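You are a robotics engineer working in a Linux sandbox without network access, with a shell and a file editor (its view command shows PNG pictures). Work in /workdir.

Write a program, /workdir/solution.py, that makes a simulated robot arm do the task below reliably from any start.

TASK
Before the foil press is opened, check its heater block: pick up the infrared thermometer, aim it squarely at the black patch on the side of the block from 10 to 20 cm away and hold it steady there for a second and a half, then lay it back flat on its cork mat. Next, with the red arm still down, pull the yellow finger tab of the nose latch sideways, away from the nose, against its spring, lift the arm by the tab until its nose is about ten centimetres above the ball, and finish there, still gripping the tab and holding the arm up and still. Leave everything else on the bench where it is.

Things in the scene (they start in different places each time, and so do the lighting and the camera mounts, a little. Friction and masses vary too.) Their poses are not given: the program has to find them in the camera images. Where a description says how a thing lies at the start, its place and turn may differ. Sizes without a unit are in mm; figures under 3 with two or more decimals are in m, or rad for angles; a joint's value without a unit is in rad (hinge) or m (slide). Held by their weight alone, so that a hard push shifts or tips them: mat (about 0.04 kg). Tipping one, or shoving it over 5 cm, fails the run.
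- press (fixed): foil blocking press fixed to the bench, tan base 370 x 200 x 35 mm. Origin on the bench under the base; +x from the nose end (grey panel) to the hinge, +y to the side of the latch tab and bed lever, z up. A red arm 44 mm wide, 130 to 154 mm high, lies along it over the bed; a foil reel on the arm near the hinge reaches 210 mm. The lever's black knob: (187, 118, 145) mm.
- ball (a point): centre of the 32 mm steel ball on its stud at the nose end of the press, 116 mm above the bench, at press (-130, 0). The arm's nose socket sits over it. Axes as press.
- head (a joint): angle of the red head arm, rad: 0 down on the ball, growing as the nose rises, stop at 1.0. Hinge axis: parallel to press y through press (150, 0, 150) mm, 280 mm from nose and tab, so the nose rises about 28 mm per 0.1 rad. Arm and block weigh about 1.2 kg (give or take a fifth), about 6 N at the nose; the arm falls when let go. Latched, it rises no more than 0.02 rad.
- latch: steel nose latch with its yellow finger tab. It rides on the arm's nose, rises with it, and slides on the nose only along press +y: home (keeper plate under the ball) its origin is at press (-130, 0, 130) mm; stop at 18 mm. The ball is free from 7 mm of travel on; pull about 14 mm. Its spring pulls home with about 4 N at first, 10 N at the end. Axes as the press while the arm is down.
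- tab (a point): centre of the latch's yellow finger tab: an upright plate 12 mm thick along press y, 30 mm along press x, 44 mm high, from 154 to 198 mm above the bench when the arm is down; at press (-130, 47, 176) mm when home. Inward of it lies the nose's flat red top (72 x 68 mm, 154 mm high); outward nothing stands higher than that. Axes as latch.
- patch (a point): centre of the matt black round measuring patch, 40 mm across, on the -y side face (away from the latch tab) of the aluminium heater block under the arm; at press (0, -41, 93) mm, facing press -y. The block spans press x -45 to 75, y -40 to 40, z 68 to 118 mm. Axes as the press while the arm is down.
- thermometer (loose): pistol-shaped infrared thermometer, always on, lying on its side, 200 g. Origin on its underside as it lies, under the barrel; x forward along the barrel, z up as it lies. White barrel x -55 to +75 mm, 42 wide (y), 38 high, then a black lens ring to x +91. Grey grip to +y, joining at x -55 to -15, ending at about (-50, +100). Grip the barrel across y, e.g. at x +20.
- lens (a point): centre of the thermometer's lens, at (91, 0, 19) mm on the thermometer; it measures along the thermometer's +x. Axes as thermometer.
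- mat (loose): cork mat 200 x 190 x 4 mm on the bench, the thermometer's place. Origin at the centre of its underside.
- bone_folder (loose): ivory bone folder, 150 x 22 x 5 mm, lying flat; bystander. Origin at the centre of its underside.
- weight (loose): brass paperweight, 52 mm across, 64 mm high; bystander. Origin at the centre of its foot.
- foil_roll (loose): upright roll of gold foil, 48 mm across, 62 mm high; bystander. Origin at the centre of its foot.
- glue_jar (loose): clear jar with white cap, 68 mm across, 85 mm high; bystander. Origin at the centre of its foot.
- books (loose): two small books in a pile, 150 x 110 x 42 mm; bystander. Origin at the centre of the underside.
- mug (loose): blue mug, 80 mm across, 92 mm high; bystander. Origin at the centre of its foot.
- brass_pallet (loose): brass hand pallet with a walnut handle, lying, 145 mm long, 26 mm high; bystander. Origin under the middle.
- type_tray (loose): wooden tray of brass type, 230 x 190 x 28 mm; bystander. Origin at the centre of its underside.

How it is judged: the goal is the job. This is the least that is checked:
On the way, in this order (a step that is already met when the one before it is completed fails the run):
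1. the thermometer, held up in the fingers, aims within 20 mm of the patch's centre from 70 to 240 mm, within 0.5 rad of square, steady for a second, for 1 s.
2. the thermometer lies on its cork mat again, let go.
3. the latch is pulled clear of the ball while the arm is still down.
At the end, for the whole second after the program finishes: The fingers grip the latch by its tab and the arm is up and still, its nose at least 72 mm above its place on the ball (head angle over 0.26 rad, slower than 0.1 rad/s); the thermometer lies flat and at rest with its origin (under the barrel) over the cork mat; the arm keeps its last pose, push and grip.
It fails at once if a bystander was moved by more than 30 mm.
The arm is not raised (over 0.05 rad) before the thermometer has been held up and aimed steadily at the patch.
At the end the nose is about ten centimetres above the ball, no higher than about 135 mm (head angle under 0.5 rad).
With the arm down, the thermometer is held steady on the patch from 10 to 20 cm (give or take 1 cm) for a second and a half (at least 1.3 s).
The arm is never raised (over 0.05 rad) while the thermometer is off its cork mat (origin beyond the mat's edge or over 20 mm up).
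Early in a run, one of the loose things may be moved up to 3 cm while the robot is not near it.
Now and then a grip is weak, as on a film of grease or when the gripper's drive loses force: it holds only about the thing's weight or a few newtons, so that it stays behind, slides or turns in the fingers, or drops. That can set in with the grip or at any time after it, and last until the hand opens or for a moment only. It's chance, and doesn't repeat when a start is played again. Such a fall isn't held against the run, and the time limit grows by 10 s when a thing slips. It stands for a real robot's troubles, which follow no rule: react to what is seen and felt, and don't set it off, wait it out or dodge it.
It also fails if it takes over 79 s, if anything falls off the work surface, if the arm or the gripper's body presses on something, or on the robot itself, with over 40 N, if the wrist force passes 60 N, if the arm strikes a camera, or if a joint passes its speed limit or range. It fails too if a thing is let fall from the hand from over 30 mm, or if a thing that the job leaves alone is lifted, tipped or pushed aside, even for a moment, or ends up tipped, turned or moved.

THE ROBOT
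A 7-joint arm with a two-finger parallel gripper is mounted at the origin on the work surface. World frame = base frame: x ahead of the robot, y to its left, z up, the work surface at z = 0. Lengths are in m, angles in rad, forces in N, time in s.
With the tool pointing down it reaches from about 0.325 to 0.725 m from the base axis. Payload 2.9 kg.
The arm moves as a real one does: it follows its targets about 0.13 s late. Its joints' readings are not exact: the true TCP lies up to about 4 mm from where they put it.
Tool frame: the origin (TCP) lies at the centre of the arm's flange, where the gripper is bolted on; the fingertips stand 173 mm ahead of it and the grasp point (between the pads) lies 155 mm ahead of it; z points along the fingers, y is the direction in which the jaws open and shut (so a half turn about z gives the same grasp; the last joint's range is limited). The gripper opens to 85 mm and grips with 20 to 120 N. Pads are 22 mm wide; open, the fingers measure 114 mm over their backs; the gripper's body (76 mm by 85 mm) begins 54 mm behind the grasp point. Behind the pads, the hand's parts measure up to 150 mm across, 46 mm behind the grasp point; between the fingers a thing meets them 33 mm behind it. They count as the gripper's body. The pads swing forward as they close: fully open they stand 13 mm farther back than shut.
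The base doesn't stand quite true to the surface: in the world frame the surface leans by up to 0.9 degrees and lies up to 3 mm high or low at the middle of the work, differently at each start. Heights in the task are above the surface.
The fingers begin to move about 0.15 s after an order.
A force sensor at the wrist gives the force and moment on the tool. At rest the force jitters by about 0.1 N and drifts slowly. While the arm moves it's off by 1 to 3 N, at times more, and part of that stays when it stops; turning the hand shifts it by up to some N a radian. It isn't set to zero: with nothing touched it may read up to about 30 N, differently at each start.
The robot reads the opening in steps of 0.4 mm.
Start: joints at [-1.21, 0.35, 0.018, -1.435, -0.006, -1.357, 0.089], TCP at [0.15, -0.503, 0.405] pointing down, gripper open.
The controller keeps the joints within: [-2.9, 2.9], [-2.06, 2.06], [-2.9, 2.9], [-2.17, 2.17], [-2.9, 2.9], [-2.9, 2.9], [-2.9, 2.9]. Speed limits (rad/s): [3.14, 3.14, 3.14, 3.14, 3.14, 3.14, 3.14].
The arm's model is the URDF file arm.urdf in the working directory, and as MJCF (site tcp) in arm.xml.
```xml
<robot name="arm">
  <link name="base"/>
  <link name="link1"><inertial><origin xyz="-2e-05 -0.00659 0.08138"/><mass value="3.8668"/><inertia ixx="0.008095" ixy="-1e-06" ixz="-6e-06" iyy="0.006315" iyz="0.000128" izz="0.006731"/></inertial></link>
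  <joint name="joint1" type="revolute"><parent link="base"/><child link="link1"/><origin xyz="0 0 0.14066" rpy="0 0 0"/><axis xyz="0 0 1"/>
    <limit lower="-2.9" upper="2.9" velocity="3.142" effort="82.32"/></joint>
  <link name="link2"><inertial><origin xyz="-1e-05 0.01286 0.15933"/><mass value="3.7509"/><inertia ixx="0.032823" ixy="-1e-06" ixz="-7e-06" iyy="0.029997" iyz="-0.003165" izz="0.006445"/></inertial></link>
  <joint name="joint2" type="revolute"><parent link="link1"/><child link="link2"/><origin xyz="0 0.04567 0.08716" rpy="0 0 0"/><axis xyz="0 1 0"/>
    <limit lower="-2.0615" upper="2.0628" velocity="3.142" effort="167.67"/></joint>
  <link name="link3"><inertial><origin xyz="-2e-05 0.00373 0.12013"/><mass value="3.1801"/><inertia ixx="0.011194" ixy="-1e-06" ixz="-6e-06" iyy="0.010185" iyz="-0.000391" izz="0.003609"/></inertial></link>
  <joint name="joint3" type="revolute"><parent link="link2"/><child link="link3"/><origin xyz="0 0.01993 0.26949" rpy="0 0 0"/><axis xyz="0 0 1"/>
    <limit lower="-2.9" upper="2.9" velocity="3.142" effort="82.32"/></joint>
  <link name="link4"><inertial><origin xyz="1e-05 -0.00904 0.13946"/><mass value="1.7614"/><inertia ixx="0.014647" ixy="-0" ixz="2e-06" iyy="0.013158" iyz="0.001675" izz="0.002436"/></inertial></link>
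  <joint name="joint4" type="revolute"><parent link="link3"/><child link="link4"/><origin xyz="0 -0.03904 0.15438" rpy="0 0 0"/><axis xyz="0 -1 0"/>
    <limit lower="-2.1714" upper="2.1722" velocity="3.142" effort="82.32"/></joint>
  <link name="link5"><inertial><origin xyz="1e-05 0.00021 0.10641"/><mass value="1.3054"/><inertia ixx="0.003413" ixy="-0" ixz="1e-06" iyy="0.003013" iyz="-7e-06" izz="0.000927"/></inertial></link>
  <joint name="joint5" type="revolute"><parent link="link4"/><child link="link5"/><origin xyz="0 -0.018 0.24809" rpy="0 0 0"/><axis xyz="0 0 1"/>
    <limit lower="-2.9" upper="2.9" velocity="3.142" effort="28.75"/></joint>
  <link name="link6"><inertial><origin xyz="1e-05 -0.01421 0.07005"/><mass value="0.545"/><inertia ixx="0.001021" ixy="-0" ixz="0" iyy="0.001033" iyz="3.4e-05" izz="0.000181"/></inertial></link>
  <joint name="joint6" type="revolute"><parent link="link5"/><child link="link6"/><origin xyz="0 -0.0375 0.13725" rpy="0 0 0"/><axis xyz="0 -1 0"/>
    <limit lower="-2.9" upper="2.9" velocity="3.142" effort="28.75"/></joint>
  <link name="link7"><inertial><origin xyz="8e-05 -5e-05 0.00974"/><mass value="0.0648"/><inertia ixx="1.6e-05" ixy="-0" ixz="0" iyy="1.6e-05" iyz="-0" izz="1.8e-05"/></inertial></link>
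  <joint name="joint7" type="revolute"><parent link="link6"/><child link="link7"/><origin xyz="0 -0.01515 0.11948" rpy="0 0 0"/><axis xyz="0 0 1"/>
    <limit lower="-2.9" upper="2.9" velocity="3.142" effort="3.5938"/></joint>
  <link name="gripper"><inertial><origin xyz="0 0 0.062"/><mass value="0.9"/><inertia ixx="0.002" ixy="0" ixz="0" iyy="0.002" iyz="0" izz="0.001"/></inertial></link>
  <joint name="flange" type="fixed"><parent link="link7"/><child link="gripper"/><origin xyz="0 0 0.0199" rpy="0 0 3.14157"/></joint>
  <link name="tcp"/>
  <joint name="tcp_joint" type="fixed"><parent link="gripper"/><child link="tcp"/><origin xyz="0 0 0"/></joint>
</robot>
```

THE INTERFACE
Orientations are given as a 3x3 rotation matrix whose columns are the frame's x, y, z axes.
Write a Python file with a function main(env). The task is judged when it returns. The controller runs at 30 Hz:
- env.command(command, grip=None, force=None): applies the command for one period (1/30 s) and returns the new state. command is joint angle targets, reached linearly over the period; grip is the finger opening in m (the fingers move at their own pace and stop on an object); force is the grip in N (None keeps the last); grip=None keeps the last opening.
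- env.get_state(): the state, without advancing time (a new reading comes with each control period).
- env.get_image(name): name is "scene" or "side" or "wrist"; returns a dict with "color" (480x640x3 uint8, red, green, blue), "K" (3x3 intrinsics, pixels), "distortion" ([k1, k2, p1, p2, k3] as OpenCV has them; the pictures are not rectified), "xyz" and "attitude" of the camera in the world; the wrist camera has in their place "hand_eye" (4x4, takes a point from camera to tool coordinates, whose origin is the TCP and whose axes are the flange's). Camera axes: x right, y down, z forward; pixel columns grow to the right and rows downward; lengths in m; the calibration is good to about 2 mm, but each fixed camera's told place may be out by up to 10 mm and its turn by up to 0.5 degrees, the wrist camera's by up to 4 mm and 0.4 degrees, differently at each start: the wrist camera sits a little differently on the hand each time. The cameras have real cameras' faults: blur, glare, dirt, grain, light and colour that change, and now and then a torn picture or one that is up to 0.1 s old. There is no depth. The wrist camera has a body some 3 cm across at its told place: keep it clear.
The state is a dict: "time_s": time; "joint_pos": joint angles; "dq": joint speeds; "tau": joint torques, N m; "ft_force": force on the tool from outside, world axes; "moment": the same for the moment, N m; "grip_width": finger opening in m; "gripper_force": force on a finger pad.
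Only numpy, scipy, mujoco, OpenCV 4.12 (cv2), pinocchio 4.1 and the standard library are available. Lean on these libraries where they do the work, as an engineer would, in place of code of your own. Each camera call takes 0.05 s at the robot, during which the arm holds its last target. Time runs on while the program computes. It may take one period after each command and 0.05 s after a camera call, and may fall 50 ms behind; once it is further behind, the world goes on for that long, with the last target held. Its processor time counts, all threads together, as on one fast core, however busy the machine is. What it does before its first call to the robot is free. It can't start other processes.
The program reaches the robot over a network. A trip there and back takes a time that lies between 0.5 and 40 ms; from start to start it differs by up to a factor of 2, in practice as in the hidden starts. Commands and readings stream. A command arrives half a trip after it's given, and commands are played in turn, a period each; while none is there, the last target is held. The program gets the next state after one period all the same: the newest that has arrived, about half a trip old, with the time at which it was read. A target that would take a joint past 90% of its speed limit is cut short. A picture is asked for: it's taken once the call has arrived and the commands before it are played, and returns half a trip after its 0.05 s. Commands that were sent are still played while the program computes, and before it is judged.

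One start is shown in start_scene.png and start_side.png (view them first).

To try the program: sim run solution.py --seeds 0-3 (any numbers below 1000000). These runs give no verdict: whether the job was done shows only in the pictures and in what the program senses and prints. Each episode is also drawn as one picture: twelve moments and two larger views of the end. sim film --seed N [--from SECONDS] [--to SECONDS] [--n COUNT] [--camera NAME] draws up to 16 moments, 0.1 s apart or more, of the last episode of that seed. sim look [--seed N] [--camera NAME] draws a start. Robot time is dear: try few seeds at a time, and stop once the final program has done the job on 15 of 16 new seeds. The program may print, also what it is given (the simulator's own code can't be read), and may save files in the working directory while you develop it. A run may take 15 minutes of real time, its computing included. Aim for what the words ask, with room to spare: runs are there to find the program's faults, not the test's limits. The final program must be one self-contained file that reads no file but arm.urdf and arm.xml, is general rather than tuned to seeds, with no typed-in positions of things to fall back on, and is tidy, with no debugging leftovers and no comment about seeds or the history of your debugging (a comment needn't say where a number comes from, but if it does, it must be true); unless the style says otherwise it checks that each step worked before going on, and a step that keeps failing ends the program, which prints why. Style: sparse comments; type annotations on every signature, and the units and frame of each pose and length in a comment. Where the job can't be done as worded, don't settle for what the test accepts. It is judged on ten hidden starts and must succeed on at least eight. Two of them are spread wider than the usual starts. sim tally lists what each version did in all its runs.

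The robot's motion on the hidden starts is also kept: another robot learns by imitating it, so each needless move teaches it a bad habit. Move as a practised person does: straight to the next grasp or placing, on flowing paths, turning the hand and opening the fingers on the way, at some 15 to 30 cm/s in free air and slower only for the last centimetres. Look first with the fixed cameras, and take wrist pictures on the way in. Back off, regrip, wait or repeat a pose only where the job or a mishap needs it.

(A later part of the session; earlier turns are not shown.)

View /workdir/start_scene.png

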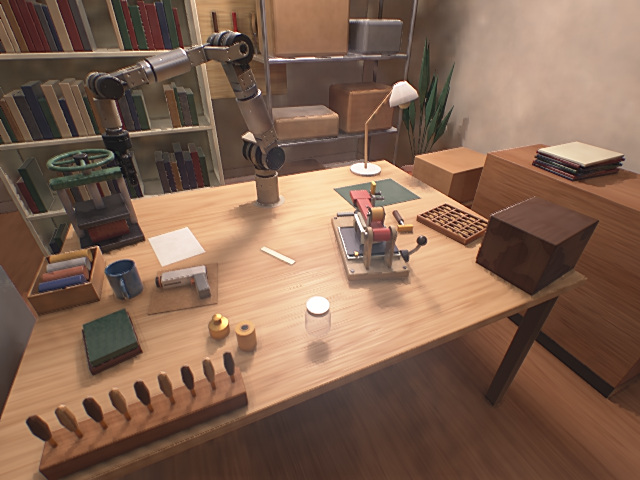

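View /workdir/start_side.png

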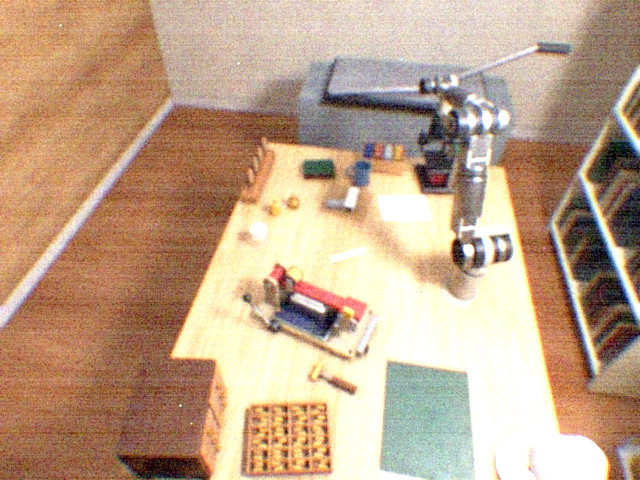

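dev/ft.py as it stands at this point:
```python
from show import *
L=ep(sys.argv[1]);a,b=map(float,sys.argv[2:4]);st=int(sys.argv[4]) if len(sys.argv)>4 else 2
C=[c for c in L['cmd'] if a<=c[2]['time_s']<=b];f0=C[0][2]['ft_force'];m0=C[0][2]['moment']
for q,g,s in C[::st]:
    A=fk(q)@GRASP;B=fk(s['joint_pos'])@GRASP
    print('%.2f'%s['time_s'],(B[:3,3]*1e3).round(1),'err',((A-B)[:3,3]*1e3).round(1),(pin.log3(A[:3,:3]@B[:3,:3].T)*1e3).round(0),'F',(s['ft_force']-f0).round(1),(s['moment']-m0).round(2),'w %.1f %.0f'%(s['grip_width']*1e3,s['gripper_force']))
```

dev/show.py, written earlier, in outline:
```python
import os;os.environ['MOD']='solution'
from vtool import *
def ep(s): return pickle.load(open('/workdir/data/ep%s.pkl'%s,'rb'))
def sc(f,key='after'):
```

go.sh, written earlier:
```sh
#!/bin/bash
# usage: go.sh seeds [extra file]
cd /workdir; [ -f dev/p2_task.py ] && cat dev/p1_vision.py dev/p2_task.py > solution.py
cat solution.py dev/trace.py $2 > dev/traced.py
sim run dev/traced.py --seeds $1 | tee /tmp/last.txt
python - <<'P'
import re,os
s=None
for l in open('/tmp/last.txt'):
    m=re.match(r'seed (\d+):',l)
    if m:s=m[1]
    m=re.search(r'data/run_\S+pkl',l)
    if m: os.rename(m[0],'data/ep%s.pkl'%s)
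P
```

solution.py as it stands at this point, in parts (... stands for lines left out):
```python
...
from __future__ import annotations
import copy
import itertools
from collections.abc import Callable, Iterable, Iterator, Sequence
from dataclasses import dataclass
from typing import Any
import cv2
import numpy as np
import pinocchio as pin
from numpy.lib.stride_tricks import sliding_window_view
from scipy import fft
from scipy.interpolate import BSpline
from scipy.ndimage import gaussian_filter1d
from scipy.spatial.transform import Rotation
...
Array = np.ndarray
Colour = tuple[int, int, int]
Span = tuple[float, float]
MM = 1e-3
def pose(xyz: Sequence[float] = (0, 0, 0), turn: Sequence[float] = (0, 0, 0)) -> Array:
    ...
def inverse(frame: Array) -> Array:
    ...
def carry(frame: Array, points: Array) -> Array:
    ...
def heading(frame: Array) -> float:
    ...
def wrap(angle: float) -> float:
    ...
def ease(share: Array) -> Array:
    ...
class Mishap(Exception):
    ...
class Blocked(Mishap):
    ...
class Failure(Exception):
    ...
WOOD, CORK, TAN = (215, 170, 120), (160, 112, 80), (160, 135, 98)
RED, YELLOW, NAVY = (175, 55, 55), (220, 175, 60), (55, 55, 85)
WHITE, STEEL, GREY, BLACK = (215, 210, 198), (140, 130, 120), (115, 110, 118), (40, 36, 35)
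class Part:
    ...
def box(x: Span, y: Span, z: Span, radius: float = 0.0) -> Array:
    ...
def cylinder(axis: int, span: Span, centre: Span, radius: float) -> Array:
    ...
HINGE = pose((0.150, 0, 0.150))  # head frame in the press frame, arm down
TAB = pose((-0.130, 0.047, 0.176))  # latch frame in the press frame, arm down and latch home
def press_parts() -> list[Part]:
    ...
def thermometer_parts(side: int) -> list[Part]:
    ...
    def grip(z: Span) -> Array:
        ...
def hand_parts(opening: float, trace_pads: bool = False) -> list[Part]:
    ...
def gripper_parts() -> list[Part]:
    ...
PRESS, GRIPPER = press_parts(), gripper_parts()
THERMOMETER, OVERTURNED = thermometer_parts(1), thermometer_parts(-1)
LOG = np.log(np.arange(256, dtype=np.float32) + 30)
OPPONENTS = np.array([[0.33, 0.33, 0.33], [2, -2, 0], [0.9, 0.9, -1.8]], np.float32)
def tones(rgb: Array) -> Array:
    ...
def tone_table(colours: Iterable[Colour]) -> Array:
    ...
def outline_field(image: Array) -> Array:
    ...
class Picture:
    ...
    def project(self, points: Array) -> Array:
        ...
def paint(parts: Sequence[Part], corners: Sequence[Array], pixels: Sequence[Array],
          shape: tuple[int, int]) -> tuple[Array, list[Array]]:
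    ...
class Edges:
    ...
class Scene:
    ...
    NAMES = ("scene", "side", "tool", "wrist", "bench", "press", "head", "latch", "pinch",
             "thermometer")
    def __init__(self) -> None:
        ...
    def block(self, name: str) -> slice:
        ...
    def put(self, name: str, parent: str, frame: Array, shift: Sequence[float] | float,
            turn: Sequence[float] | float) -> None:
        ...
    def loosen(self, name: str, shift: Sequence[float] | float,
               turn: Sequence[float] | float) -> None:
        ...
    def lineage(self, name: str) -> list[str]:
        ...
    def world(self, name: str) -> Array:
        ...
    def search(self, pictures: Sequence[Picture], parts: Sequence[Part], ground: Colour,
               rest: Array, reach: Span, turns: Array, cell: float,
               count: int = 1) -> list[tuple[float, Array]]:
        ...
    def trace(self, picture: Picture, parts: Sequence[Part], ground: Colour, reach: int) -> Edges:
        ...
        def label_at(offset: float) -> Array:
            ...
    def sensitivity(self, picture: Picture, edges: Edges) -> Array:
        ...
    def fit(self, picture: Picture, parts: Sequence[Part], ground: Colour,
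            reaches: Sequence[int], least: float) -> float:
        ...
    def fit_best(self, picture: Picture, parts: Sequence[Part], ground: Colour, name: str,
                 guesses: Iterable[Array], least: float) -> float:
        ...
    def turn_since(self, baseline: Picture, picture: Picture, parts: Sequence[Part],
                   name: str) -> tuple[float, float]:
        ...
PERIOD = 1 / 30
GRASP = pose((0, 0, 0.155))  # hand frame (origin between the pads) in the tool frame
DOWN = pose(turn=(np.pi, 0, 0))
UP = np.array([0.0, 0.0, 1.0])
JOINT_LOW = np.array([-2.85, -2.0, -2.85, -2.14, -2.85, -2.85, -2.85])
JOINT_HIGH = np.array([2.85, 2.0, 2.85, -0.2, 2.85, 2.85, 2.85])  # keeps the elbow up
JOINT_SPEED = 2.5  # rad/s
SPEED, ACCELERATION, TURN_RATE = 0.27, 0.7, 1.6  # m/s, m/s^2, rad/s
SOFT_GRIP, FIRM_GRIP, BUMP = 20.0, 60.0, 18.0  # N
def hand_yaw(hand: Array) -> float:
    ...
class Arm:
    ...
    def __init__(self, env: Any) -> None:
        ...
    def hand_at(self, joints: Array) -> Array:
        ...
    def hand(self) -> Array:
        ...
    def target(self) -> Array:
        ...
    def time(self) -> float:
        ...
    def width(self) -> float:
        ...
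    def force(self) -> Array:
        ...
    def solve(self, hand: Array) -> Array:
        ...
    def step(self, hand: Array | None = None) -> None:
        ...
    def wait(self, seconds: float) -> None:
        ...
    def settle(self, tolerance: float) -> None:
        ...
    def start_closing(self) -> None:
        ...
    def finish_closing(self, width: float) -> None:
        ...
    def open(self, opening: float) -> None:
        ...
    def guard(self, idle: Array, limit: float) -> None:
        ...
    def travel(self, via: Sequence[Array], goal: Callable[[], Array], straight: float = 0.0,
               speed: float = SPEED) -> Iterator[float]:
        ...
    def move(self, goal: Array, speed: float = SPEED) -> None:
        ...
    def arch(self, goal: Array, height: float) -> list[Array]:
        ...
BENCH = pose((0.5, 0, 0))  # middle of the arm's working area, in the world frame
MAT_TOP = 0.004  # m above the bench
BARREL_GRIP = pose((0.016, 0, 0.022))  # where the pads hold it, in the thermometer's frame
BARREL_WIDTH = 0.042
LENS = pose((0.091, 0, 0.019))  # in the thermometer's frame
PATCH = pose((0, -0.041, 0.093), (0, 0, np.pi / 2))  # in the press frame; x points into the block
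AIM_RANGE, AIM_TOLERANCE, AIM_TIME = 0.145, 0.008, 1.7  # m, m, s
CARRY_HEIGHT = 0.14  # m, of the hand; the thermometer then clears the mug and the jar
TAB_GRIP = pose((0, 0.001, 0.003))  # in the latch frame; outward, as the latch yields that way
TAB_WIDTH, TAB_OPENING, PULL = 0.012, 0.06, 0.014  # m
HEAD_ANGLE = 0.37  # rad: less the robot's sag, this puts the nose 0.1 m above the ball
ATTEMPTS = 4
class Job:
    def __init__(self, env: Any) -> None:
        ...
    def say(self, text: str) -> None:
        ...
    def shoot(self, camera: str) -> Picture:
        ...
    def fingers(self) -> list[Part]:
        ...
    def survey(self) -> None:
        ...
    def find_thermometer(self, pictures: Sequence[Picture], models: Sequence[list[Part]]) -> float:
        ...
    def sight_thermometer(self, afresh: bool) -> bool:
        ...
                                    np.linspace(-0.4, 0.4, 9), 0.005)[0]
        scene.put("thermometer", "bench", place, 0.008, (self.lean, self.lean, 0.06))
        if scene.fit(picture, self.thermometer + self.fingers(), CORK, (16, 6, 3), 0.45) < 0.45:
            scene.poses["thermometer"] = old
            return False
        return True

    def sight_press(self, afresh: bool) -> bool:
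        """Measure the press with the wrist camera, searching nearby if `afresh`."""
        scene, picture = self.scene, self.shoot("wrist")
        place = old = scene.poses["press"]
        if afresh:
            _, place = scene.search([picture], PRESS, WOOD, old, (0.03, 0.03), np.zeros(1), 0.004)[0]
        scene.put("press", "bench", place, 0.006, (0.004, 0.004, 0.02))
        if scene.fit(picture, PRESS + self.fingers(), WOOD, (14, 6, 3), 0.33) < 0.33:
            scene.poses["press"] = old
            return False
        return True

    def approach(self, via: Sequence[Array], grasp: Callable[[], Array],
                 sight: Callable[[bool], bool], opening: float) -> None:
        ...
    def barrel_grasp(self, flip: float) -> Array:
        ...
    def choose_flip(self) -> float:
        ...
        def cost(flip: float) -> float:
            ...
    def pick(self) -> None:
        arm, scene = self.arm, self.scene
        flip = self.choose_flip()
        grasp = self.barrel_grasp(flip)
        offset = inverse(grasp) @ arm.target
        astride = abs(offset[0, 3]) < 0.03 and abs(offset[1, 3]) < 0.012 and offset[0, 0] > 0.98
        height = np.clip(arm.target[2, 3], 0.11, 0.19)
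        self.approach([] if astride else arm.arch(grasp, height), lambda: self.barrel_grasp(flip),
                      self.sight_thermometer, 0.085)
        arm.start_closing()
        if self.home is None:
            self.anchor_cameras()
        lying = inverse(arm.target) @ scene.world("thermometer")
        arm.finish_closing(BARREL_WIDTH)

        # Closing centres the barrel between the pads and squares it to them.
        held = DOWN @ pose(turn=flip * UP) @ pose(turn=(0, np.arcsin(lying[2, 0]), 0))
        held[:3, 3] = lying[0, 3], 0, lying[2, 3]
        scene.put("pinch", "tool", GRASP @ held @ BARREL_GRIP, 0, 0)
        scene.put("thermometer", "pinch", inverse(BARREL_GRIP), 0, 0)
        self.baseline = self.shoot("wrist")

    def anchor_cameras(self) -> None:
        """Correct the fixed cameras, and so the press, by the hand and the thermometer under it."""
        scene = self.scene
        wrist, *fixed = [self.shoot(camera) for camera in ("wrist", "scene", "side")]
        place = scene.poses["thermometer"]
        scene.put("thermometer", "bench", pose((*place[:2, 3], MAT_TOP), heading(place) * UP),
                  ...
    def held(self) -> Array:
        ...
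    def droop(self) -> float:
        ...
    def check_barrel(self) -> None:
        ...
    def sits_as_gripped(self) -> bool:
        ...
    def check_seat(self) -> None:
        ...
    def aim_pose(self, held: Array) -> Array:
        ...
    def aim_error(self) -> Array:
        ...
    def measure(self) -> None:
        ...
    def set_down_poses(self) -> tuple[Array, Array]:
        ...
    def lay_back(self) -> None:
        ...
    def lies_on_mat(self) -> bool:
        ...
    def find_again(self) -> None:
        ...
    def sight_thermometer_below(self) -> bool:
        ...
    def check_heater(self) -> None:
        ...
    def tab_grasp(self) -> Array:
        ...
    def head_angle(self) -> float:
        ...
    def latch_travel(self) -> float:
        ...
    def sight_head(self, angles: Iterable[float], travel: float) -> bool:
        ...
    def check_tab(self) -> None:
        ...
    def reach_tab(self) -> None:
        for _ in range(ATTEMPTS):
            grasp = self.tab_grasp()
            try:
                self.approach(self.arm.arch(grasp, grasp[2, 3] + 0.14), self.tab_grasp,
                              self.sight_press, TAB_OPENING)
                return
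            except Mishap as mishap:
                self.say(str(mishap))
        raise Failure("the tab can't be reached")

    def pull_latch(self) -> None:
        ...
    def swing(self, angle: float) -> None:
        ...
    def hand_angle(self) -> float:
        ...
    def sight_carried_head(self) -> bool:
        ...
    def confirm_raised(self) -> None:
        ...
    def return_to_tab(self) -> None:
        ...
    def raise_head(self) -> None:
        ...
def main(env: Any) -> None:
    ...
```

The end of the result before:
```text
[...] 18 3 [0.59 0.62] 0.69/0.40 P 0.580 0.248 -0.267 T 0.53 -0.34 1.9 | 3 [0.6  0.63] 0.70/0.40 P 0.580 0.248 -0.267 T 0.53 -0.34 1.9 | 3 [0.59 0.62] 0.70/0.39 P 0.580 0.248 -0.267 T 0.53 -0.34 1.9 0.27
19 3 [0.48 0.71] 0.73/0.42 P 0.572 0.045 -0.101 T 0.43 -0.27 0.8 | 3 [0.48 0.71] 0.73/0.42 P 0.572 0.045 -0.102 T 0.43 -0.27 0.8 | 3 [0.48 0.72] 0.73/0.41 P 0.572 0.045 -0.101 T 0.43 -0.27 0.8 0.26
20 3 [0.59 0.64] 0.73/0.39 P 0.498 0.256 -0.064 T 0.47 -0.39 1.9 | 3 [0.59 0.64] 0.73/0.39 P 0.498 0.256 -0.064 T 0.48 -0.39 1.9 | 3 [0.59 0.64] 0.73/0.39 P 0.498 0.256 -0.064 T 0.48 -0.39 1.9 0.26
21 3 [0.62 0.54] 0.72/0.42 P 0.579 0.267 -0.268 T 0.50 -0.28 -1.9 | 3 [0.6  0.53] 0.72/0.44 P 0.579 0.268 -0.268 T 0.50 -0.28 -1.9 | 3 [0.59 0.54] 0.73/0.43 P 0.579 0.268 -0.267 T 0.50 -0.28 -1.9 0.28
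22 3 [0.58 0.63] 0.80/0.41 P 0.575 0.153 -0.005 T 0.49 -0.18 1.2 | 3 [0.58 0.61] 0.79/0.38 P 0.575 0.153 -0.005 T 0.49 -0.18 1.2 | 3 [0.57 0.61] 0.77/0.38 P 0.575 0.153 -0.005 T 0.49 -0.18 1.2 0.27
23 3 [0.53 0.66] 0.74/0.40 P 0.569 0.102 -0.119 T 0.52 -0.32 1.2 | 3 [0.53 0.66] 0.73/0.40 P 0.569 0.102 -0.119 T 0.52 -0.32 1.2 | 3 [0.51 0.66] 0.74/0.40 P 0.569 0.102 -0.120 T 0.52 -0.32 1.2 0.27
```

```bash
cd /workdir/dev; export OMP_NUM_THREADS=1 OPENBLAS_NUM_THREADS=1; cat >> fault.py <<'E'
if 'fakeslide' in MODE:
    _cr=Job.confirm_raised
    def cr(self):
        if 'fs' not in _st: _st['fs']=1;raise Mishap('[fake slide]')
        _cr(self)
    Job.confirm_raised=cr
E
mk(){ (echo "MODE=$2;TURN_T=$3;TURN_W=$4;TAB_T=$5;TAB_W=$6"; cat fault.py) > /tmp/f_$1.py; }
mk a "('turn','fakeslide')" .3 .0419 0 0; mk b "('late','tabslide')" .06 .0425 .13 .03
./go.sh 7 /tmp/f_a.py; ./go.sh 12 /tmp/f_b.py; python summ.py 7 12
```

```text
seed 7: ran (26.03 s, 0.53 s of it while the program computed)
  peaks (forces smoothed over 0.04 s; joint_speed as a share of its limit): {'wrist_N': 22.03, 'joint_speed': 0.3}
  printed:
       [inject turn at 4.7]
      8.0 s  held on the patch from 145 mm
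     11.1 s  the thermometer is back on its mat
     16.5 s  latch pulled 13.2 mm
     18.1 s  [fake slide]
     22.6 s  latch pulled 13.2 mm
     24.6 s  holding the arm at 0.374 rad, its nose 102 mm above the ball
    data/run_1799222209_9294.pkl
seed 7 drawn, picture: /workdir/pics/film_41_7.png
1 run
seed 12: ran (26.42 s, 0.53 s of it while the program computed)
  peaks (forces smoothed over 0.04 s; joint_speed as a share of its limit): {'wrist_N': 13.27, 'joint_speed': 0.42}
  printed:
       [inject late at 6.0]
       [inject late2 at 6.8]
      7.2 s  the thermometer has shifted in the fingers (by -0.00 rad)
     15.4 s  held on the patch from 145 mm
     17.8 s  the thermometer is back on its mat
     22.9 s  latch pulled 13.7 mm
       [inject tabslide at 24.0]
     25.0 s  holding the arm at 0.358 rad, its nose 98 mm above the ball
    data/run_1799222270_11277.pkl
seed 12 drawn, picture: /workdir/pics/film_42_12.png
1 run
== 7 survey 1.00 0.56 0.64 | therm 0.77 0.81 0.70 | anchor 0.68 0.69 0.52 | press 0.63 0.60 0.59 | head 0.62 0.58 0.65 0.58 0.60 0.60
   seat 0.000/0.87 0.000/0.87 0.000/0.87 0.000/0.87 0.000/0.87 0.000/0.80
   aim range 144 spot [-3.5 -0.6] angle 0.012 still 2.02s | barrel [16.2 -0.  23.4] | tab [-0.4  1.   2.9] yaw 0.000 | end latch 16.4 vmax 0.28
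== 12 survey 1.00 0.49 0.64 | therm 0.82 0.82 0.89 0.91 0.88 | anchor 0.89 0.62 0.42 | press 0.53 0.55 0.54 | head 0.58 0.57 0.57
   seat 0.000/0.95 -0.110/0.40 -0.110/0.39 -0.090/0.68 -0.100/0.67 0.000/0.94 0.000/0.88 0.000/0.88 0.000/0.88 0.000/0.88 0.000/0.92
   aim range 146 spot [-7.2  1.3] angle 0.003 still 8.78s | barrel [15.4 -0.3 22.3] | tab [-0.4  1.   3.2] yaw 0.002 | end latch 16.3 vmax 0.27
```

```bash
cd /workdir/dev; export OMP_NUM_THREADS=1 OPENBLAS_NUM_THREADS=1; python show.py 12 8 24 | sed -n 9,24p; python ft.py 12 6.9 11.5 4; python ft.py 12 23.9 25 2; python ft.py 7 18 21.8 4
```

View /tmp/a.png

```text
 4.97 seat 0.000         wrist 0.95 T [16.   0.  22.1] [ 0.013 -0.    -3.142] P [598.  106.   -0.4] [-0.004 -0.006  0.062] tab [464.2 145.6 174.5]
 7.16 seat -0.110        wrist 0.40 T [16.   0.  22.1] [ 0.013 -0.    -3.142] P [598.  106.   -0.4] [-0.004 -0.006  0.062] tab [464.2 145.6 174.5]
 7.22 seat -0.110        wrist 0.39 T [16.   0.  22.1] [ 0.013 -0.    -3.142] P [598.  106.   -0.4] [-0.004 -0.006  0.062] tab [464.2 145.6 174.5]
 7.22 sits_as_gripped*   wrist 0.85 T [16.6 -0.  41.5] [ 0.003 -0.001 -3.141] P [598.  106.   -0.3] [-0.004 -0.006  0.062] tab [464.1 145.5 174.7]
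 8.43 seat -0.090        wrist 0.68 T [16.6 -0.  41.5] [ 0.003 -0.001 -3.141] P [598.  106.   -0.3] [-0.004 -0.006  0.062] tab [464.1 145.5 174.7]
 8.49 seat -0.100        wrist 0.67 T [16.6 -0.  41.5] [ 0.003 -0.001 -3.141] P [598.  106.   -0.3] [-0.004 -0.006  0.062] tab [464.1 145.5 174.7]
 8.49 sits_as_gripped*   wrist 0.87 T [16.8  0.  41.9] [ 0.007 -0.004 -3.141] P [598.  106.   -0.3] [-0.004 -0.006  0.062] tab [464.1 145.5 174.7]
 9.94 sight_thermometer  wrist 0.89 T [ 524.8 -246.4    4.9] [-0.004 -0.007  0.959] P [597.9 105.9  -0.4] [-0.005 -0.006  0.062] tab [464.2 145.5 174.6]
10.03 sight_thermometer  wrist 0.91 T [ 524.7 -246.4    4.8] [-0.006 -0.007  0.959] P [597.9 105.9  -0.4] [-0.005 -0.006  0.062] tab [464.2 145.5 174.6]
11.91 seat 0.000         wrist 0.94 T [16.  0. 22.] [ 0.    -0.    -3.142] P [597.9 105.9  -0.4] [-0.005 -0.006  0.062] tab [464.2 145.5 174.6]
14.09 seat 0.000         wrist 0.88 T [16.  0. 22.] [ 0.    -0.    -3.142] P [597.9 105.9  -0.4] [-0.005 -0.006  0.062] tab [464.2 145.5 174.6]
14.55 seat 0.000         wrist 0.88 T [16. -0. 22.] [ 0.    -0.    -3.142] P [597.9 105.9  -0.4] [-0.005 -0.006  0.062] tab [464.2 145.5 174.6]
15.00 seat 0.000         wrist 0.88 T [16. -0. 22.] [ 0.    -0.    -3.142] P [597.9 105.9  -0.4] [-0.005 -0.006  0.062] tab [464.2 145.5 174.6]
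15.39 seat 0.000         wrist 0.88 T [16.  0. 22.] [ 0.    -0.    -3.142] P [597.9 105.9  -0.4] [-0.005 -0.006  0.062] tab [464.2 145.5 174.6]
16.51 seat 0.000         wrist 0.92 T [16. -0. 22.] [ 0.    -0.    -3.142] P [597.9 105.9  -0.4] [-0.005 -0.006  0.062] tab [464.2 145.5 174.6]
17.80 sight_thermometer  wrist 0.88 T [ 525.1 -246.4    5.2] [-0.002 -0.011  0.96 ] P [597.9 105.9  -0.5] [-0.005 -0.006  0.062] tab [464.1 145.6 174.5]
6.91 [ 614.  -154.7   97.5] err [-0.4  0.4 -0.5] [0. 1. 0.] F [0. 0. 0.] [0. 0. 0.] w 41.2 61
7.04 [ 613.5 -154.2   96.8] err [ 0.1 -0.1  0.2] [-0. -1.  0.] F [-0.  -0.9 -1.4] [-0.08  0.04  0.  ] w 40.4 63
7.42 [ 613.5 -154.2   96.9] err [ 0.1 -0.1  0.7] [-0. -1.  0.] F [ 0.  -0.4 -0.2] [ 0.   -0.   -0.01] w 40.4 63
7.55 [ 613.2 -154.    97. ] err [ 0.2 -0.5  6.5] [-0. -1. -0.] F [ 0.2 -0.3 -0.2] [ 0.01 -0.   -0.01] w 40.4 63
7.68 [ 610.  -153.8   99. ] err [-0.2 -4.3 20.6] [ -3. -12.  -1.] F [ 0.1 -0.2 -2.1] [0.04 0.01 0.01] w 40.4 63
7.82 [ 607.  -156.8  116.2] err [-10.2 -14.   18.5] [ -2.  -8. -14.] F [ 0.6  0.4 -0.4] [ 0.   -0.05  0.01] w 40.4 63
7.95 [ 600.2 -165.7  135.4] err [-19.6 -21.1   4.3] [  -1.    6. -111.] F [1.2 1.4 1.5] [ 0.11 -0.11  0.  ] w 40.4 63
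8.08 [ 580.4 -187.7  140.7] err [-16.1 -15.1  -1.2] [  -1.   -0. -171.] F [-1.2  0.4 -0.7] [ 0.03  0.02 -0.01] w 40.4 63
8.22 [ 562.8 -207.   140.7] err [-14.6 -11.6  -5.2] [  -1.   -1. -177.] F [-0.   1.3 -0.2] [ 0.04 -0.03 -0.06] w 40.4 63
8.35 [ 547.8 -221.   135.6] err [-12.4 -10.1 -13.7] [  -1.    1. -120.] F [0.2 0.1 0.4] [ 0.08 -0.04 -0.13] w 40.4 63
8.76 [ 534.8 -234.2  118.5] err [ -0.9   1.6 -18.1] [2. 7. 4.] F [0.8 0.5 1.4] [ 0.12 -0.12 -0.22] w 40.4 63
8.89 [ 534.1 -232.8  100. ] err [ -0.2   0.3 -17.4] [-2.  4.  6.] F [-0.   0.  -0.3] [ 0.14 -0.09 -0.22] w 40.4 63
9.03 [ 533.7 -232.5   82. ] err [  0.2  -0.1 -12.8] [-2.  1.  4.] F [ 0.4 -0.1 -0.4] [ 0.09 -0.1  -0.2 ] w 40.4 63
9.16 [ 533.8 -232.5   68.6] err [ 0.1 -0.1 -9.4] [-1.  0.  2.] F [ 0.3 -0.3 -1. ] [ 0.09 -0.09 -0.2 ] w 40.4 63
9.29 [ 533.9 -232.5   58.7] err [ 0.  -0.  -6.9] [-0.  0.  1.] F [ 0.2  0.3 -0.5] [ 0.09 -0.09 -0.21] w 40.4 63
9.43 [ 533.8 -232.5   51.7] err [ 0.1 -0.  -3.5] [-0. -0.  1.] F [-0.4 -0.1 -0.6] [ 0.1  -0.1  -0.21] w 40.4 63
9.56 [ 533.8 -232.5   48.5] err [ 0.1  0.  -0.7] [-0. -0.  0.] F [ 0.3 -0.1 -0.3] [ 0.09 -0.09 -0.21] w 40.4 63
9.69 [ 534.  -232.6   48.1] err [-0.1  0.1 -0.2] [0. 0. 0.] F [ 0.  -0.1 -0.2] [ 0.09 -0.09 -0.2 ] w 40.4 63
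9.82 [ 534.  -232.7   48.1] err [-0.1  0.2 -0.2] [ 0.  0. -0.] F [-0.1 -0.   1.5] [ 0.09 -0.05 -0.21] w 56.2 0
10.07 [ 534.1 -232.5   48.1] err [-0.2 -0.  -0.6] [-0.  1.  0.] F [-0.2 -0.1  1.4] [ 0.09 -0.05 -0.21] w 70.1 0
10.20 [ 534.2 -232.7   47.2] err [-0.3 -0.  -3.9] [ 0.  1. -0.] F [-0.  -0.1  1.8] [ 0.09 -0.05 -0.2 ] w 83.2 0
10.33 [ 534.  -232.8   42.2] err [-0.1 -0.1 -7. ] [-2.  4. -1.] F [ 0.5 -0.   1.6] [ 0.09 -0.05 -0.2 ] w 85.1 0
10.47 [ 533.8 -232.8   34.5] err [ 0.  -0.2 -5.5] [-1.  1. -0.] F [0.3 0.3 1.6] [ 0.09 -0.07 -0.2 ] w 85.1 0
10.60 [ 533.7 -233.    28.8] err [ 0.2 -0.2 -2.1] [-0. -0. -0.] F [-0.1  0.   1.5] [ 0.08 -0.06 -0.2 ] w 85.1 0
10.73 [ 533.8 -233.1   27. ] err [ 0.1  0.  -0.2] [-0. -0.  0.] F [-0.  -0.1  1.7] [ 0.09 -0.07 -0.2 ] w 85.1 0
10.87 [ 533.9 -233.2   26.8] err [-0.   0.  -0.1] [0. 0. 0.] F [-0.1  0.1  1.8] [ 0.09 -0.08 -0.21] w 74.8 0
11.00 [ 533.9 -233.2   26.8] err [-0.   0.  -0.1] [0. 0. 0.] F [ 0.  -0.1  1.8] [ 0.09 -0.07 -0.21] w 56.2 0
11.13 [ 534.3 -233.3   26.9] err [-0.4  0.1 -0.2] [1. 1. 1.] F [ 0.3 -0.5  3.5] [ 0.06  0.01 -0.21] w 41.6 23
11.27 [ 534.3 -233.3   27. ] err [-0.4  0.1 -0.3] [1. 1. 1.] F [ 0.7 -0.3  4.3] [ 0.15 -0.   -0.21] w 41.2 62
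11.45 [ 534.3 -233.3   27. ] err [-0.4  0.2  2.3] [1. 1. 1.] F [ 0.4 -0.2  5.6] [ 0.2   0.02 -0.27] w 41.2 62
23.92 [472.1 163.  246.5] err [ 4.9  9.4 14.3] [14. 45.  3.] F [0. 0. 0.] [0. 0. 0.] w 11.5 60
23.98 [474.7 163.2 253.2] err [ 4.7  9.3 12.9] [15. 40.  3.] F [-0.6 -0.2 -0.1] [-0.    0.01  0.05] w 11.5 60
24.05 [477.1 163.4 259.2] err [ 4.3  9.3 11.3] [15. 34.  3.] F [ 0.1 -0.1 -0.2] [0.01 0.02 0.1 ] w 11.5 60
24.12 [479.3 163.5 264.2] err [3.7 9.2 9.5] [16. 27.  3.] F [-0.7 -0.6  0. ] [0.01 0.05 0.13] w 11.5 60
24.18 [480.6 163.2 267.9] err [3.4 9.5 7.8] [19. 17.  3.] F [ 0.1  0.8 -4. ] [-0.87  0.55  0.35] w 17.4 4
24.25 [481.6 164.3 270.2] err [2.8 8.4 6.3] [18.  6.  3.] F [-0.   2.2 -4.5] [-0.62  0.52  0.28] w 27.3 3
24.32 [482.3 165.  272. ] err [2.  7.7 4.5] [19. -2.  3.] F [ 0.   0.6 -2.7] [-0.77  0.58  0.33] w 24.2 4
24.38 [482.7 164.3 272.8] err [1.6 8.4 3.7] [20. -5.  2.] F [-0.1 -1.2 -3.1] [-1.04  0.59  0.46] w 14.3 4
24.45 [482.9 164.8 273.2] err [1.5 7.9 3.3] [17. -6.  1.] F [ 0.2 -1.3 -3.5] [-0.28  0.55  0.28] w 11.5 64
24.52 [483.  164.9 273.4] err [1.4 7.8 3.1] [17. -7.  1.] F [ 0.2 -0.9 -3.6] [-0.23  0.55  0.24] w 11.5 64
24.58 [483.  164.9 273.4] err [1.4 7.8 3.1] [17. -7.  1.] F [ 0.5 -1.  -3.7] [-0.28  0.53  0.26] w 11.5 64
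24.65 [483.  164.9 273.4] err [1.4 7.8 3.1] [17. -7.  1.] F [ 0.4 -1.  -3.8] [-0.27  0.53  0.26] w 11.5 64
24.72 [483.  164.9 273.4] err [1.4 7.8 3. ] [17. -7.  1.] F [ 0.4 -1.  -3.7] [-0.25  0.52  0.25] w 11.5 64
24.90 [483.  165.  273.4] err [1.4 7.8 3.1] [17. -7.  1.] F [ 0.3 -0.9 -3.7] [-0.25  0.53  0.24] w 11.5 64
24.97 [483.  164.9 273.5] err [1.4 7.8 3. ] [17. -7.  1.] F [ 0.4 -0.7 -3.7] [-0.25  0.53  0.25] w 11.5 64
18.01 [433.9 282.  278. ] err [2.4 4.2 2.8] [10. -9.  5.] F [0. 0. 0.] [0. 0. 0.] w 11.5 60
18.14 [434.  281.9 278.2] err [2.3 4.2 2.7] [  9. -10.   5.] F [ 0.1  0.1 -0.3] [-0.   -0.04  0.  ] w 11.5 60
18.42 [434.  281.6 278.3] err [ 0.9  4.9 -0.2] [  7. -21.   6.] F [-0.9  0.4  0. ] [ 0.09  0.17 -0.01] w 11.5 60
18.55 [432.3 283.  274. ] err [-1.   4.4 -3.7] [  4. -44.   7.] F [-3.6 -0.1  2.7] [-0.02  0.49  0.03] w 11.5 60
18.68 [428.6 284.7 265.3] err [-2.3  3.2 -6.5] [ -0. -58.   9.] F [-2.3  0.5  2.2] [-0.14  0.19  0.03] w 11.5 61
18.82 [423.8 285.4 253.4] err [-2.8  3.1 -8.6] [ -2. -66.   9.] F [-0.8  0.2  2.1] [-0.14  0.02 -0.06] w 11.5 60
18.95 [418.7 285.9 239.1] err [-2.6  3.3 -9.6] [ -3. -69.   9.] F [-0.4  0.1  0.9] [-0.11 -0.19 -0.11] w 11.5 60
19.08 [414.2 286.3 223.5] err [-1.9  3.6 -9.3] [ -2. -67.  10.] F [ 1.6  0.  -1.1] [-0.07 -0.37 -0.16] w 11.5 60
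19.22 [410.6 286.6 208.3] err [-1.   4.1 -7.7] [ -1. -61.  11.] F [ 3.1 -0.4 -2.1] [-0.04 -0.54 -0.22] w 11.5 60
19.35 [408.2 286.9 194.8] err [-0.2  4.4 -4.8] [  1. -51.  12.] F [ 3.5  0.4 -2.7] [-0.02 -0.68 -0.27] w 11.5 60
19.48 [406.9 287.  184.6] err [ 0.5  4.9 -0.7] [  4. -36.  12.] F [ 3.5 -0.2 -3.5] [ 0.02 -0.73 -0.29] w 11.5 60
19.62 [406.3 286.7 179.2] err [1.1 5.4 3.9] [  8. -21.  13.] F [ 2.9  0.3 -3.1] [ 0.12 -0.59 -0.3 ] w 11.5 60
19.75 [406.2 286.6 179. ] err [1.2 5.6 4.2] [  8. -16.  12.] F [1.7 0.4 2.6] [ 0.05  0.04 -0.31] w 11.5 61
19.88 [406.2 286.6 179. ] err [1.2 5.6 4.2] [  8. -16.  12.] F [1.5 0.8 2.9] [ 0.06  0.12 -0.3 ] w 11.5 61
20.02 [406.2 286.5 179. ] err [1.1 5.6 4.2] [  8. -16.  12.] F [1.5 0.6 3. ] [ 0.06  0.13 -0.31] w 11.5 61
20.15 [406.1 286.3 178.4] err [1.2 5.9 4.7] [  9. -16.  17.] F [ 6.5  3.4 -3.8] [-0.32  0.26 -0.31] w 27.3 3
20.28 [408.  288.2 178.7] err [-0.7  3.9  4.4] [ 4. -9. 12.] F [11.2  7.8 -0.1] [ 0.44 -0.43 -0.33] w 47.1 0
20.57 [407.1 291.7 181. ] err [0.2 0.  2. ] [ 0. -2.  2.] F [11.   7.2 -1.2] [ 0.44 -0.41 -0.33] w 60.2 0
20.71 [406.8 293.  182.6] err [-0.4 -5.1 -0.6] [-2. -4. -3.] F [10.4  7.3 -1.8] [ 0.44 -0.39 -0.33] w 60.2 0
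20.84 [405.5 290.8 182.6] err [ -0.6 -10.1  -2.6] [-3. -8. -7.] F [11.4  8.  -0.8] [ 0.46 -0.41 -0.33] w 60.2 0
20.98 [403.1 284.2 180.5] err [ 0.7 -8.9 -2. ] [-2. -1. -7.] F [11.   7.7 -1.1] [ 0.46 -0.39 -0.33] w 60.2 0
21.11 [403.6 276.5 179. ] err [-0.1 -2.7 -0.9] [-1.  1. -1.] F [11.1  7.6 -1.1] [ 0.42 -0.41 -0.33] w 60.2 0
21.24 [404.5 273.  178.4] err [-1.   0.8 -0.3] [-0.  1.  3.] F [11.1  7.6 -1.2] [ 0.45 -0.4  -0.34] w 60.2 0
21.38 [405.2 271.7 178.2] err [-1.6  2.1 -0.1] [-0.  0.  6.] F [10.9  7.7 -1.4] [ 0.44 -0.41 -0.33] w 54.3 0
21.51 [405.  271.8 178.1] err [-1.5  2.  -0. ] [-0.  0.  5.] F [10.8  7.7 -1.3] [ 0.46 -0.4  -0.33] w 34.5 0
21.64 [404.6 272.3 178.1] err [-1.1  1.5  0. ] [-0.  0.  4.] F [10.9  7.7 -1.5] [ 0.46 -0.4  -0.34] w 14.3 0
21.77 [404.6 272.5 178.1] err [-1.   1.3 -0. ] [-0.  0.  6.] F [11.4  6.8 -1.1] [ 0.5  -0.51 -0.36] w 11.5 43
```

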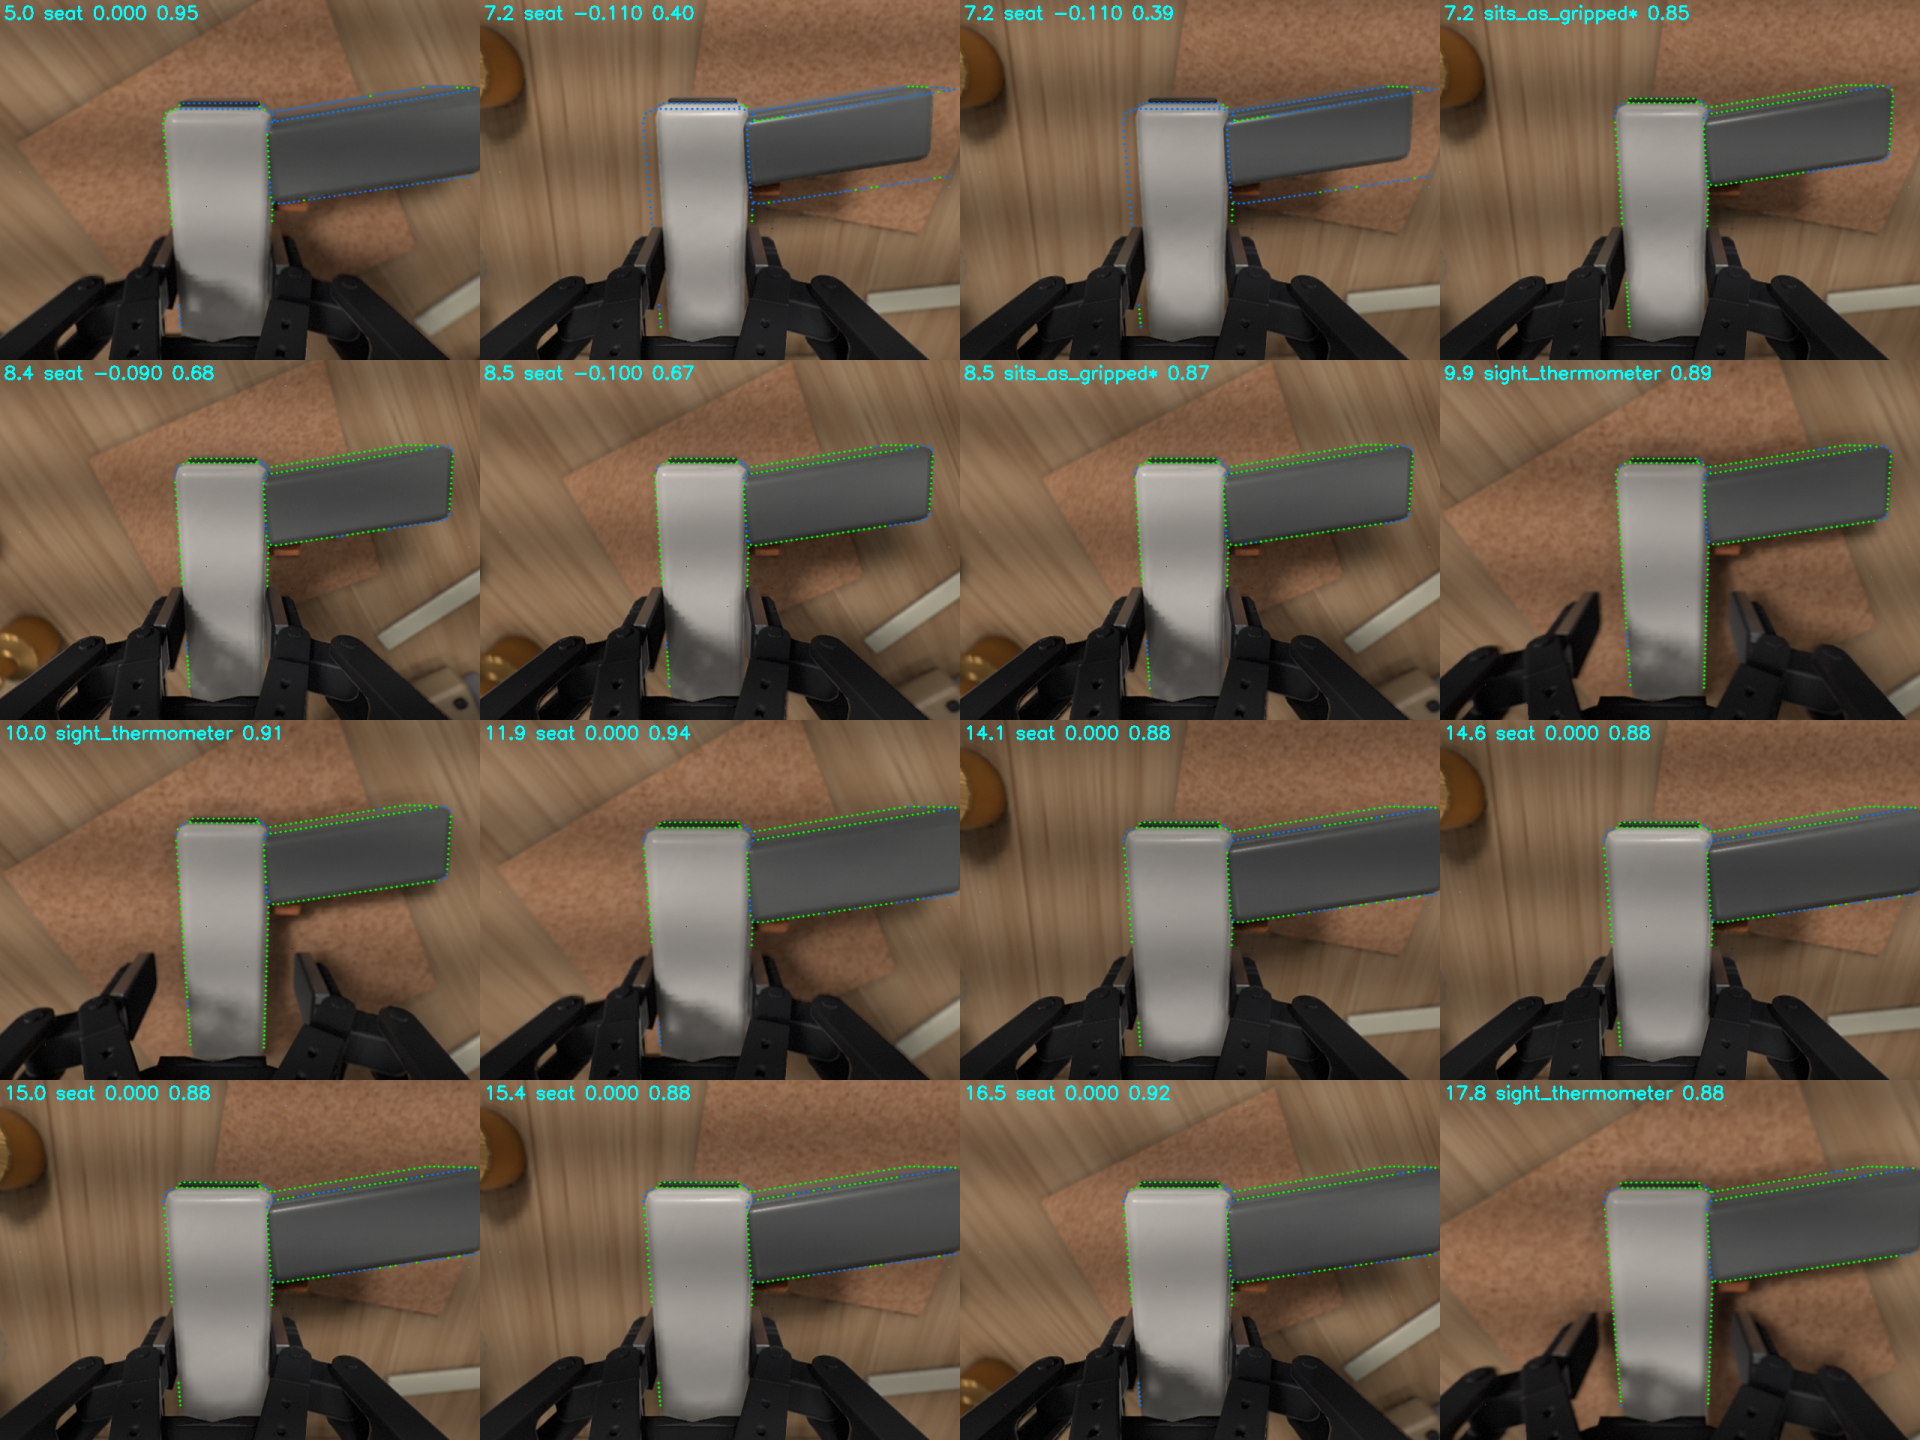

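```bash
cd /workdir/dev; export OMP_NUM_THREADS=1 OPENBLAS_NUM_THREADS=1; python ft.py 7 4.7 5.3 1 | awk '{print $1,$(NF-1),$NF}' | tr '\n' ';'; echo; cat > bias.py <<'E'
from show import *
D=[]
for s in sys.argv[1:]:
    L=ep(s);A=[f for f in L['fit'] if f['who']=='anchor_cameras'];U=[f for f in L['fit'] if f['who']=='survey' and f['cam']!='wrist'][:2]
    D.append((sc([f for f in L['fit'] if f['who']=='sight_press'][-1]).world('press'),U,A,[pic(f['cam'],f['raw']) for f in U+A]))
def ev(name,pp=PRESS,pr=(10,7,7),ap=THERMOMETER+GRIPPER,ar=(12,12),cams=('scene','side')):
    E=[]
    for truth,U,A,P in D:
        S=sc(U[0],'before')
        for p in P[:2]:S.fit(p,pp,WOOD,pr,0)
        T=inverse(S.world('bench'))@sc(A[0]).world('thermometer');S.put('thermometer','bench',pose((*T[:2,3],MAT_TOP),heading(T)*UP),(.004,.004,.001),(.005,.005,.03))
        S.put('tool','world',A[0]['before']['tool'],.0005,.001)
        S.fit(P[2],THERMOMETER+hand_parts(.08),CORK,(14,6,3),0)
        for p in P[3:]:
            if p.camera in cams:S.fit(p,ap,WOOD,ar,0)
        l=inverse(truth@PATCH)@S.world('press')@PATCH;E.append(np.r_[l[:3,3]*1e3,heading(l)*1e3])
    E=np.array(E);print('%-22s'%name,'mean',E.mean(0).round(1),'sd',E.std(0).round(1),'max',abs(E).max(0).round(1))
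ev('now');ev('none',cams=());ev('scene',cams=('scene',));ev('side',cams=('side',))
un=lambda ps:[Part(p.frame,p.corners,p.colour,p.layer,False) for p in ps]
ev('therm only',ap=THERMOMETER+un(GRIPPER));ev('grip only',ap=un(THERMOMETER)+GRIPPER)
ev('pr 14',pr=(14,14));ev('pr 3',pr=(8,4,3))
for i in range(len(PRESS)): ev('drop %d'%i,pp=PRESS[:i]+un([PRESS[i]])+PRESS[i+1:])
E
python bias.py 0 9 2 5 11 19 7 12 3 16 21
```

```bash
cd /workdir/dev; export OMP_NUM_THREADS=1 OPENBLAS_NUM_THREADS=1; mk(){ (echo "MODE=$2;TURN_T=$3;TURN_W=$4;TAB_T=$5;TAB_W=$6"; cat fault.py) > /tmp/f_$1.py; }
mk a "('turn',)" .4 .0421 0 0; ./go.sh 14 /tmp/f_a.py; python summ.py 14; python ft.py 14 4.5 5.6 1 | awk '{print $1,$(NF-1),$NF}' | tr '\n' ';'
```

```text
4.71 41.2 61;4.74 41.2 61;4.78 41.2 61;4.81 41.2 61;4.84 41.2 61;4.88 41.6 23;4.91 42.0 11;4.94 42.0 10;4.97 42.0 10;5.01 42.0 10;5.04 42.0 10;5.08 42.0 10;5.11 42.0 10;5.14 42.0 10;5.17 42.0 10;5.21 41.2 62;5.24 41.2 62;5.28 41.2 62;
now                    mean [ 1.2 -4.2  0.9 -3.3] sd [1.8 2.1 1.3 7.4] max [ 4.2  7.1  3.7 21. ]
none                   mean [-1.4 -6.5  1.2 -3.8] sd [5.6 5.3 1.8 7.1] max [ 8.9 15.9  5.1 20.3]
scene                  mean [ 1.1 -7.1  1.3 -4.1] sd [3.1 4.3 1.9 7.2] max [ 6.1 13.6  5.  20.9]
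side                   mean [-1.  -2.7  0.9 -3.3] sd [2.4 1.8 1.6 7.5] max [ 4.2  5.9  4.1 20.8]
therm only             mean [ 0.5 -5.1  1.7 -3.7] sd [1.7 2.1 1.3 7.5] max [ 3.9  8.2  4.4 21.6]
grip only              mean [ 1.5 -4.7  0.1 -3.5] sd [2.9 4.  2.  7.1] max [ 6.3 12.4  5.  20.2]
pr 14                  mean [ 1.1 -4.   1.1 -3.7] sd [1.6 2.  1.4 7.6] max [ 3.7  7.2  4.1 20.3]
pr 3                   mean [ 1.4 -4.2  0.9 -3.6] sd [1.8 2.2 1.3 7.2] max [ 4.2  7.6  3.7 20.3]
drop 0                 mean [ 2.5 -2.3  1.4 -3.1] sd [1.9 1.9 1.3 7.1] max [ 5.1  5.5  4.2 17.2]
drop 1                 mean [ 1.3 -4.1  0.9 -3.1] sd [1.8 2.1 1.3 7. ] max [ 4.2  7.   3.9 19.4]
drop 2                 mean [ 0.8 -3.9  1.1 -5.1] sd [2.3 1.9 1.3 7.7] max [ 5.   6.9  3.9 21.3]
drop 3                 mean [ 1.2 -4.2  0.9 -2.6] sd [1.9 2.1 1.3 7.2] max [ 4.4  7.3  3.8 18.7]
drop 4                 mean [ 1.  -4.2  1.  -5.5] sd [1.9 2.2 1.3 7.9] max [ 4.   7.1  3.9 25.6]
drop 5                 mean [ 0.7 -3.9  1.  -7.8] sd [1.8 2.2 1.3 8.4] max [ 3.9  7.3  3.9 25. ]
drop 6                 mean [ 1.4 -4.8  0.9  0.2] sd [1.8 2.2 1.3 6.7] max [ 4.3  8.   3.8 13. ]
drop 7                 mean [ 1.2 -4.1  0.9 -3.7] sd [2.  2.  1.3 6.7] max [ 4.5  7.   3.6 19. ]
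drop 8                 mean [ 1.3 -4.1  0.7 -2.8] sd [2.  2.1 1.4 7.2] max [ 4.8  7.2  3.6 19.9]
drop 9                 mean [ 0.9 -4.4  1.2 -0.8] sd [1.7 2.1 1.3 7.4] max [ 3.6  7.3  4.1 19.9]
drop 10                mean [ 1.2 -3.9  0.9 -2.8] sd [1.9 2.3 1.3 6.8] max [ 4.1  7.2  3.9 16.8]
drop 11                mean [ 1.1 -4.5  0.9 -3. ] sd [1.7 2.1 1.3 8.1] max [ 4.1  7.5  3.8 19.6]
drop 12                mean [ 1.4 -4.3  0.9 -1.2] sd [1.8 2.2 1.3 7.3] max [ 4.2  7.6  3.9 17.9]
drop 13                mean [ 1.4 -4.   0.8 -6.8] sd [1.8 2.1 1.3 7.6] max [ 4.3  6.9  3.6 23.1]
drop 14                mean [ 1.4 -4.   0.7 -6.4] sd [1.8 2.1 1.3 7.3] max [ 4.4  6.8  3.5 20.8]
```

```text
seed 14: ran (23.01 s, 0.42 s of it while the program computed)
  peaks (forces smoothed over 0.04 s; joint_speed as a share of its limit): {'wrist_N': 20.2, 'joint_speed': 0.41}
  printed:
       [inject turn at 5.3]
      6.0 s  the thermometer slipped out of the fingers
     12.7 s  held on the patch from 145 mm
     14.8 s  the thermometer is back on its mat
     19.5 s  latch pulled 13.4 mm
     21.6 s  holding the arm at 0.366 rad, its nose 100 mm above the ball
    data/run_1799222382_13646.pkl
seed 14 drawn, picture: /workdir/pics/film_43_14.png
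1 run
== 14 survey 1.00 0.58 0.62 | therm 0.74 0.81 0.70 0.69 0.78 0.75 | anchor 0.74 0.64 0.51 | press 0.58 0.48 0.54 | head 0.55 0.59 0.58
   seat 0.000/0.95 0.000/0.92 0.000/0.89 0.000/0.89 0.000/0.89 0.000/0.89 0.000/0.89
   aim range 142 spot [-2.7  2.4] angle 0.002 still 5.99s | barrel [14.8 -0.1 23. ] | tab [-0.  1.  4.] yaw 0.001 | end latch 16.1 vmax 0.27
4.55 41.2 61;4.58 41.2 61;4.62 41.2 61;4.65 41.2 61;4.68 41.2 61;4.72 41.2 61;4.75 41.2 61;4.78 41.2 61;4.82 41.2 61;4.85 41.2 61;4.88 41.2 61;4.92 41.2 61;4.95 41.2 61;4.98 41.2 61;5.02 41.2 61;5.05 41.2 61;5.15 41.2 61;5.18 41.2 61;5.22 41.2 61;5.25 41.2 61;5.28 41.2 61;5.32 41.2 61;5.35 41.2 61;5.38 41.2 61;5.42 41.2 61;5.45 41.2 61;5.48 41.6 32;5.52 42.0 1;5.55 42.0 0;5.58 42.0 0;
```

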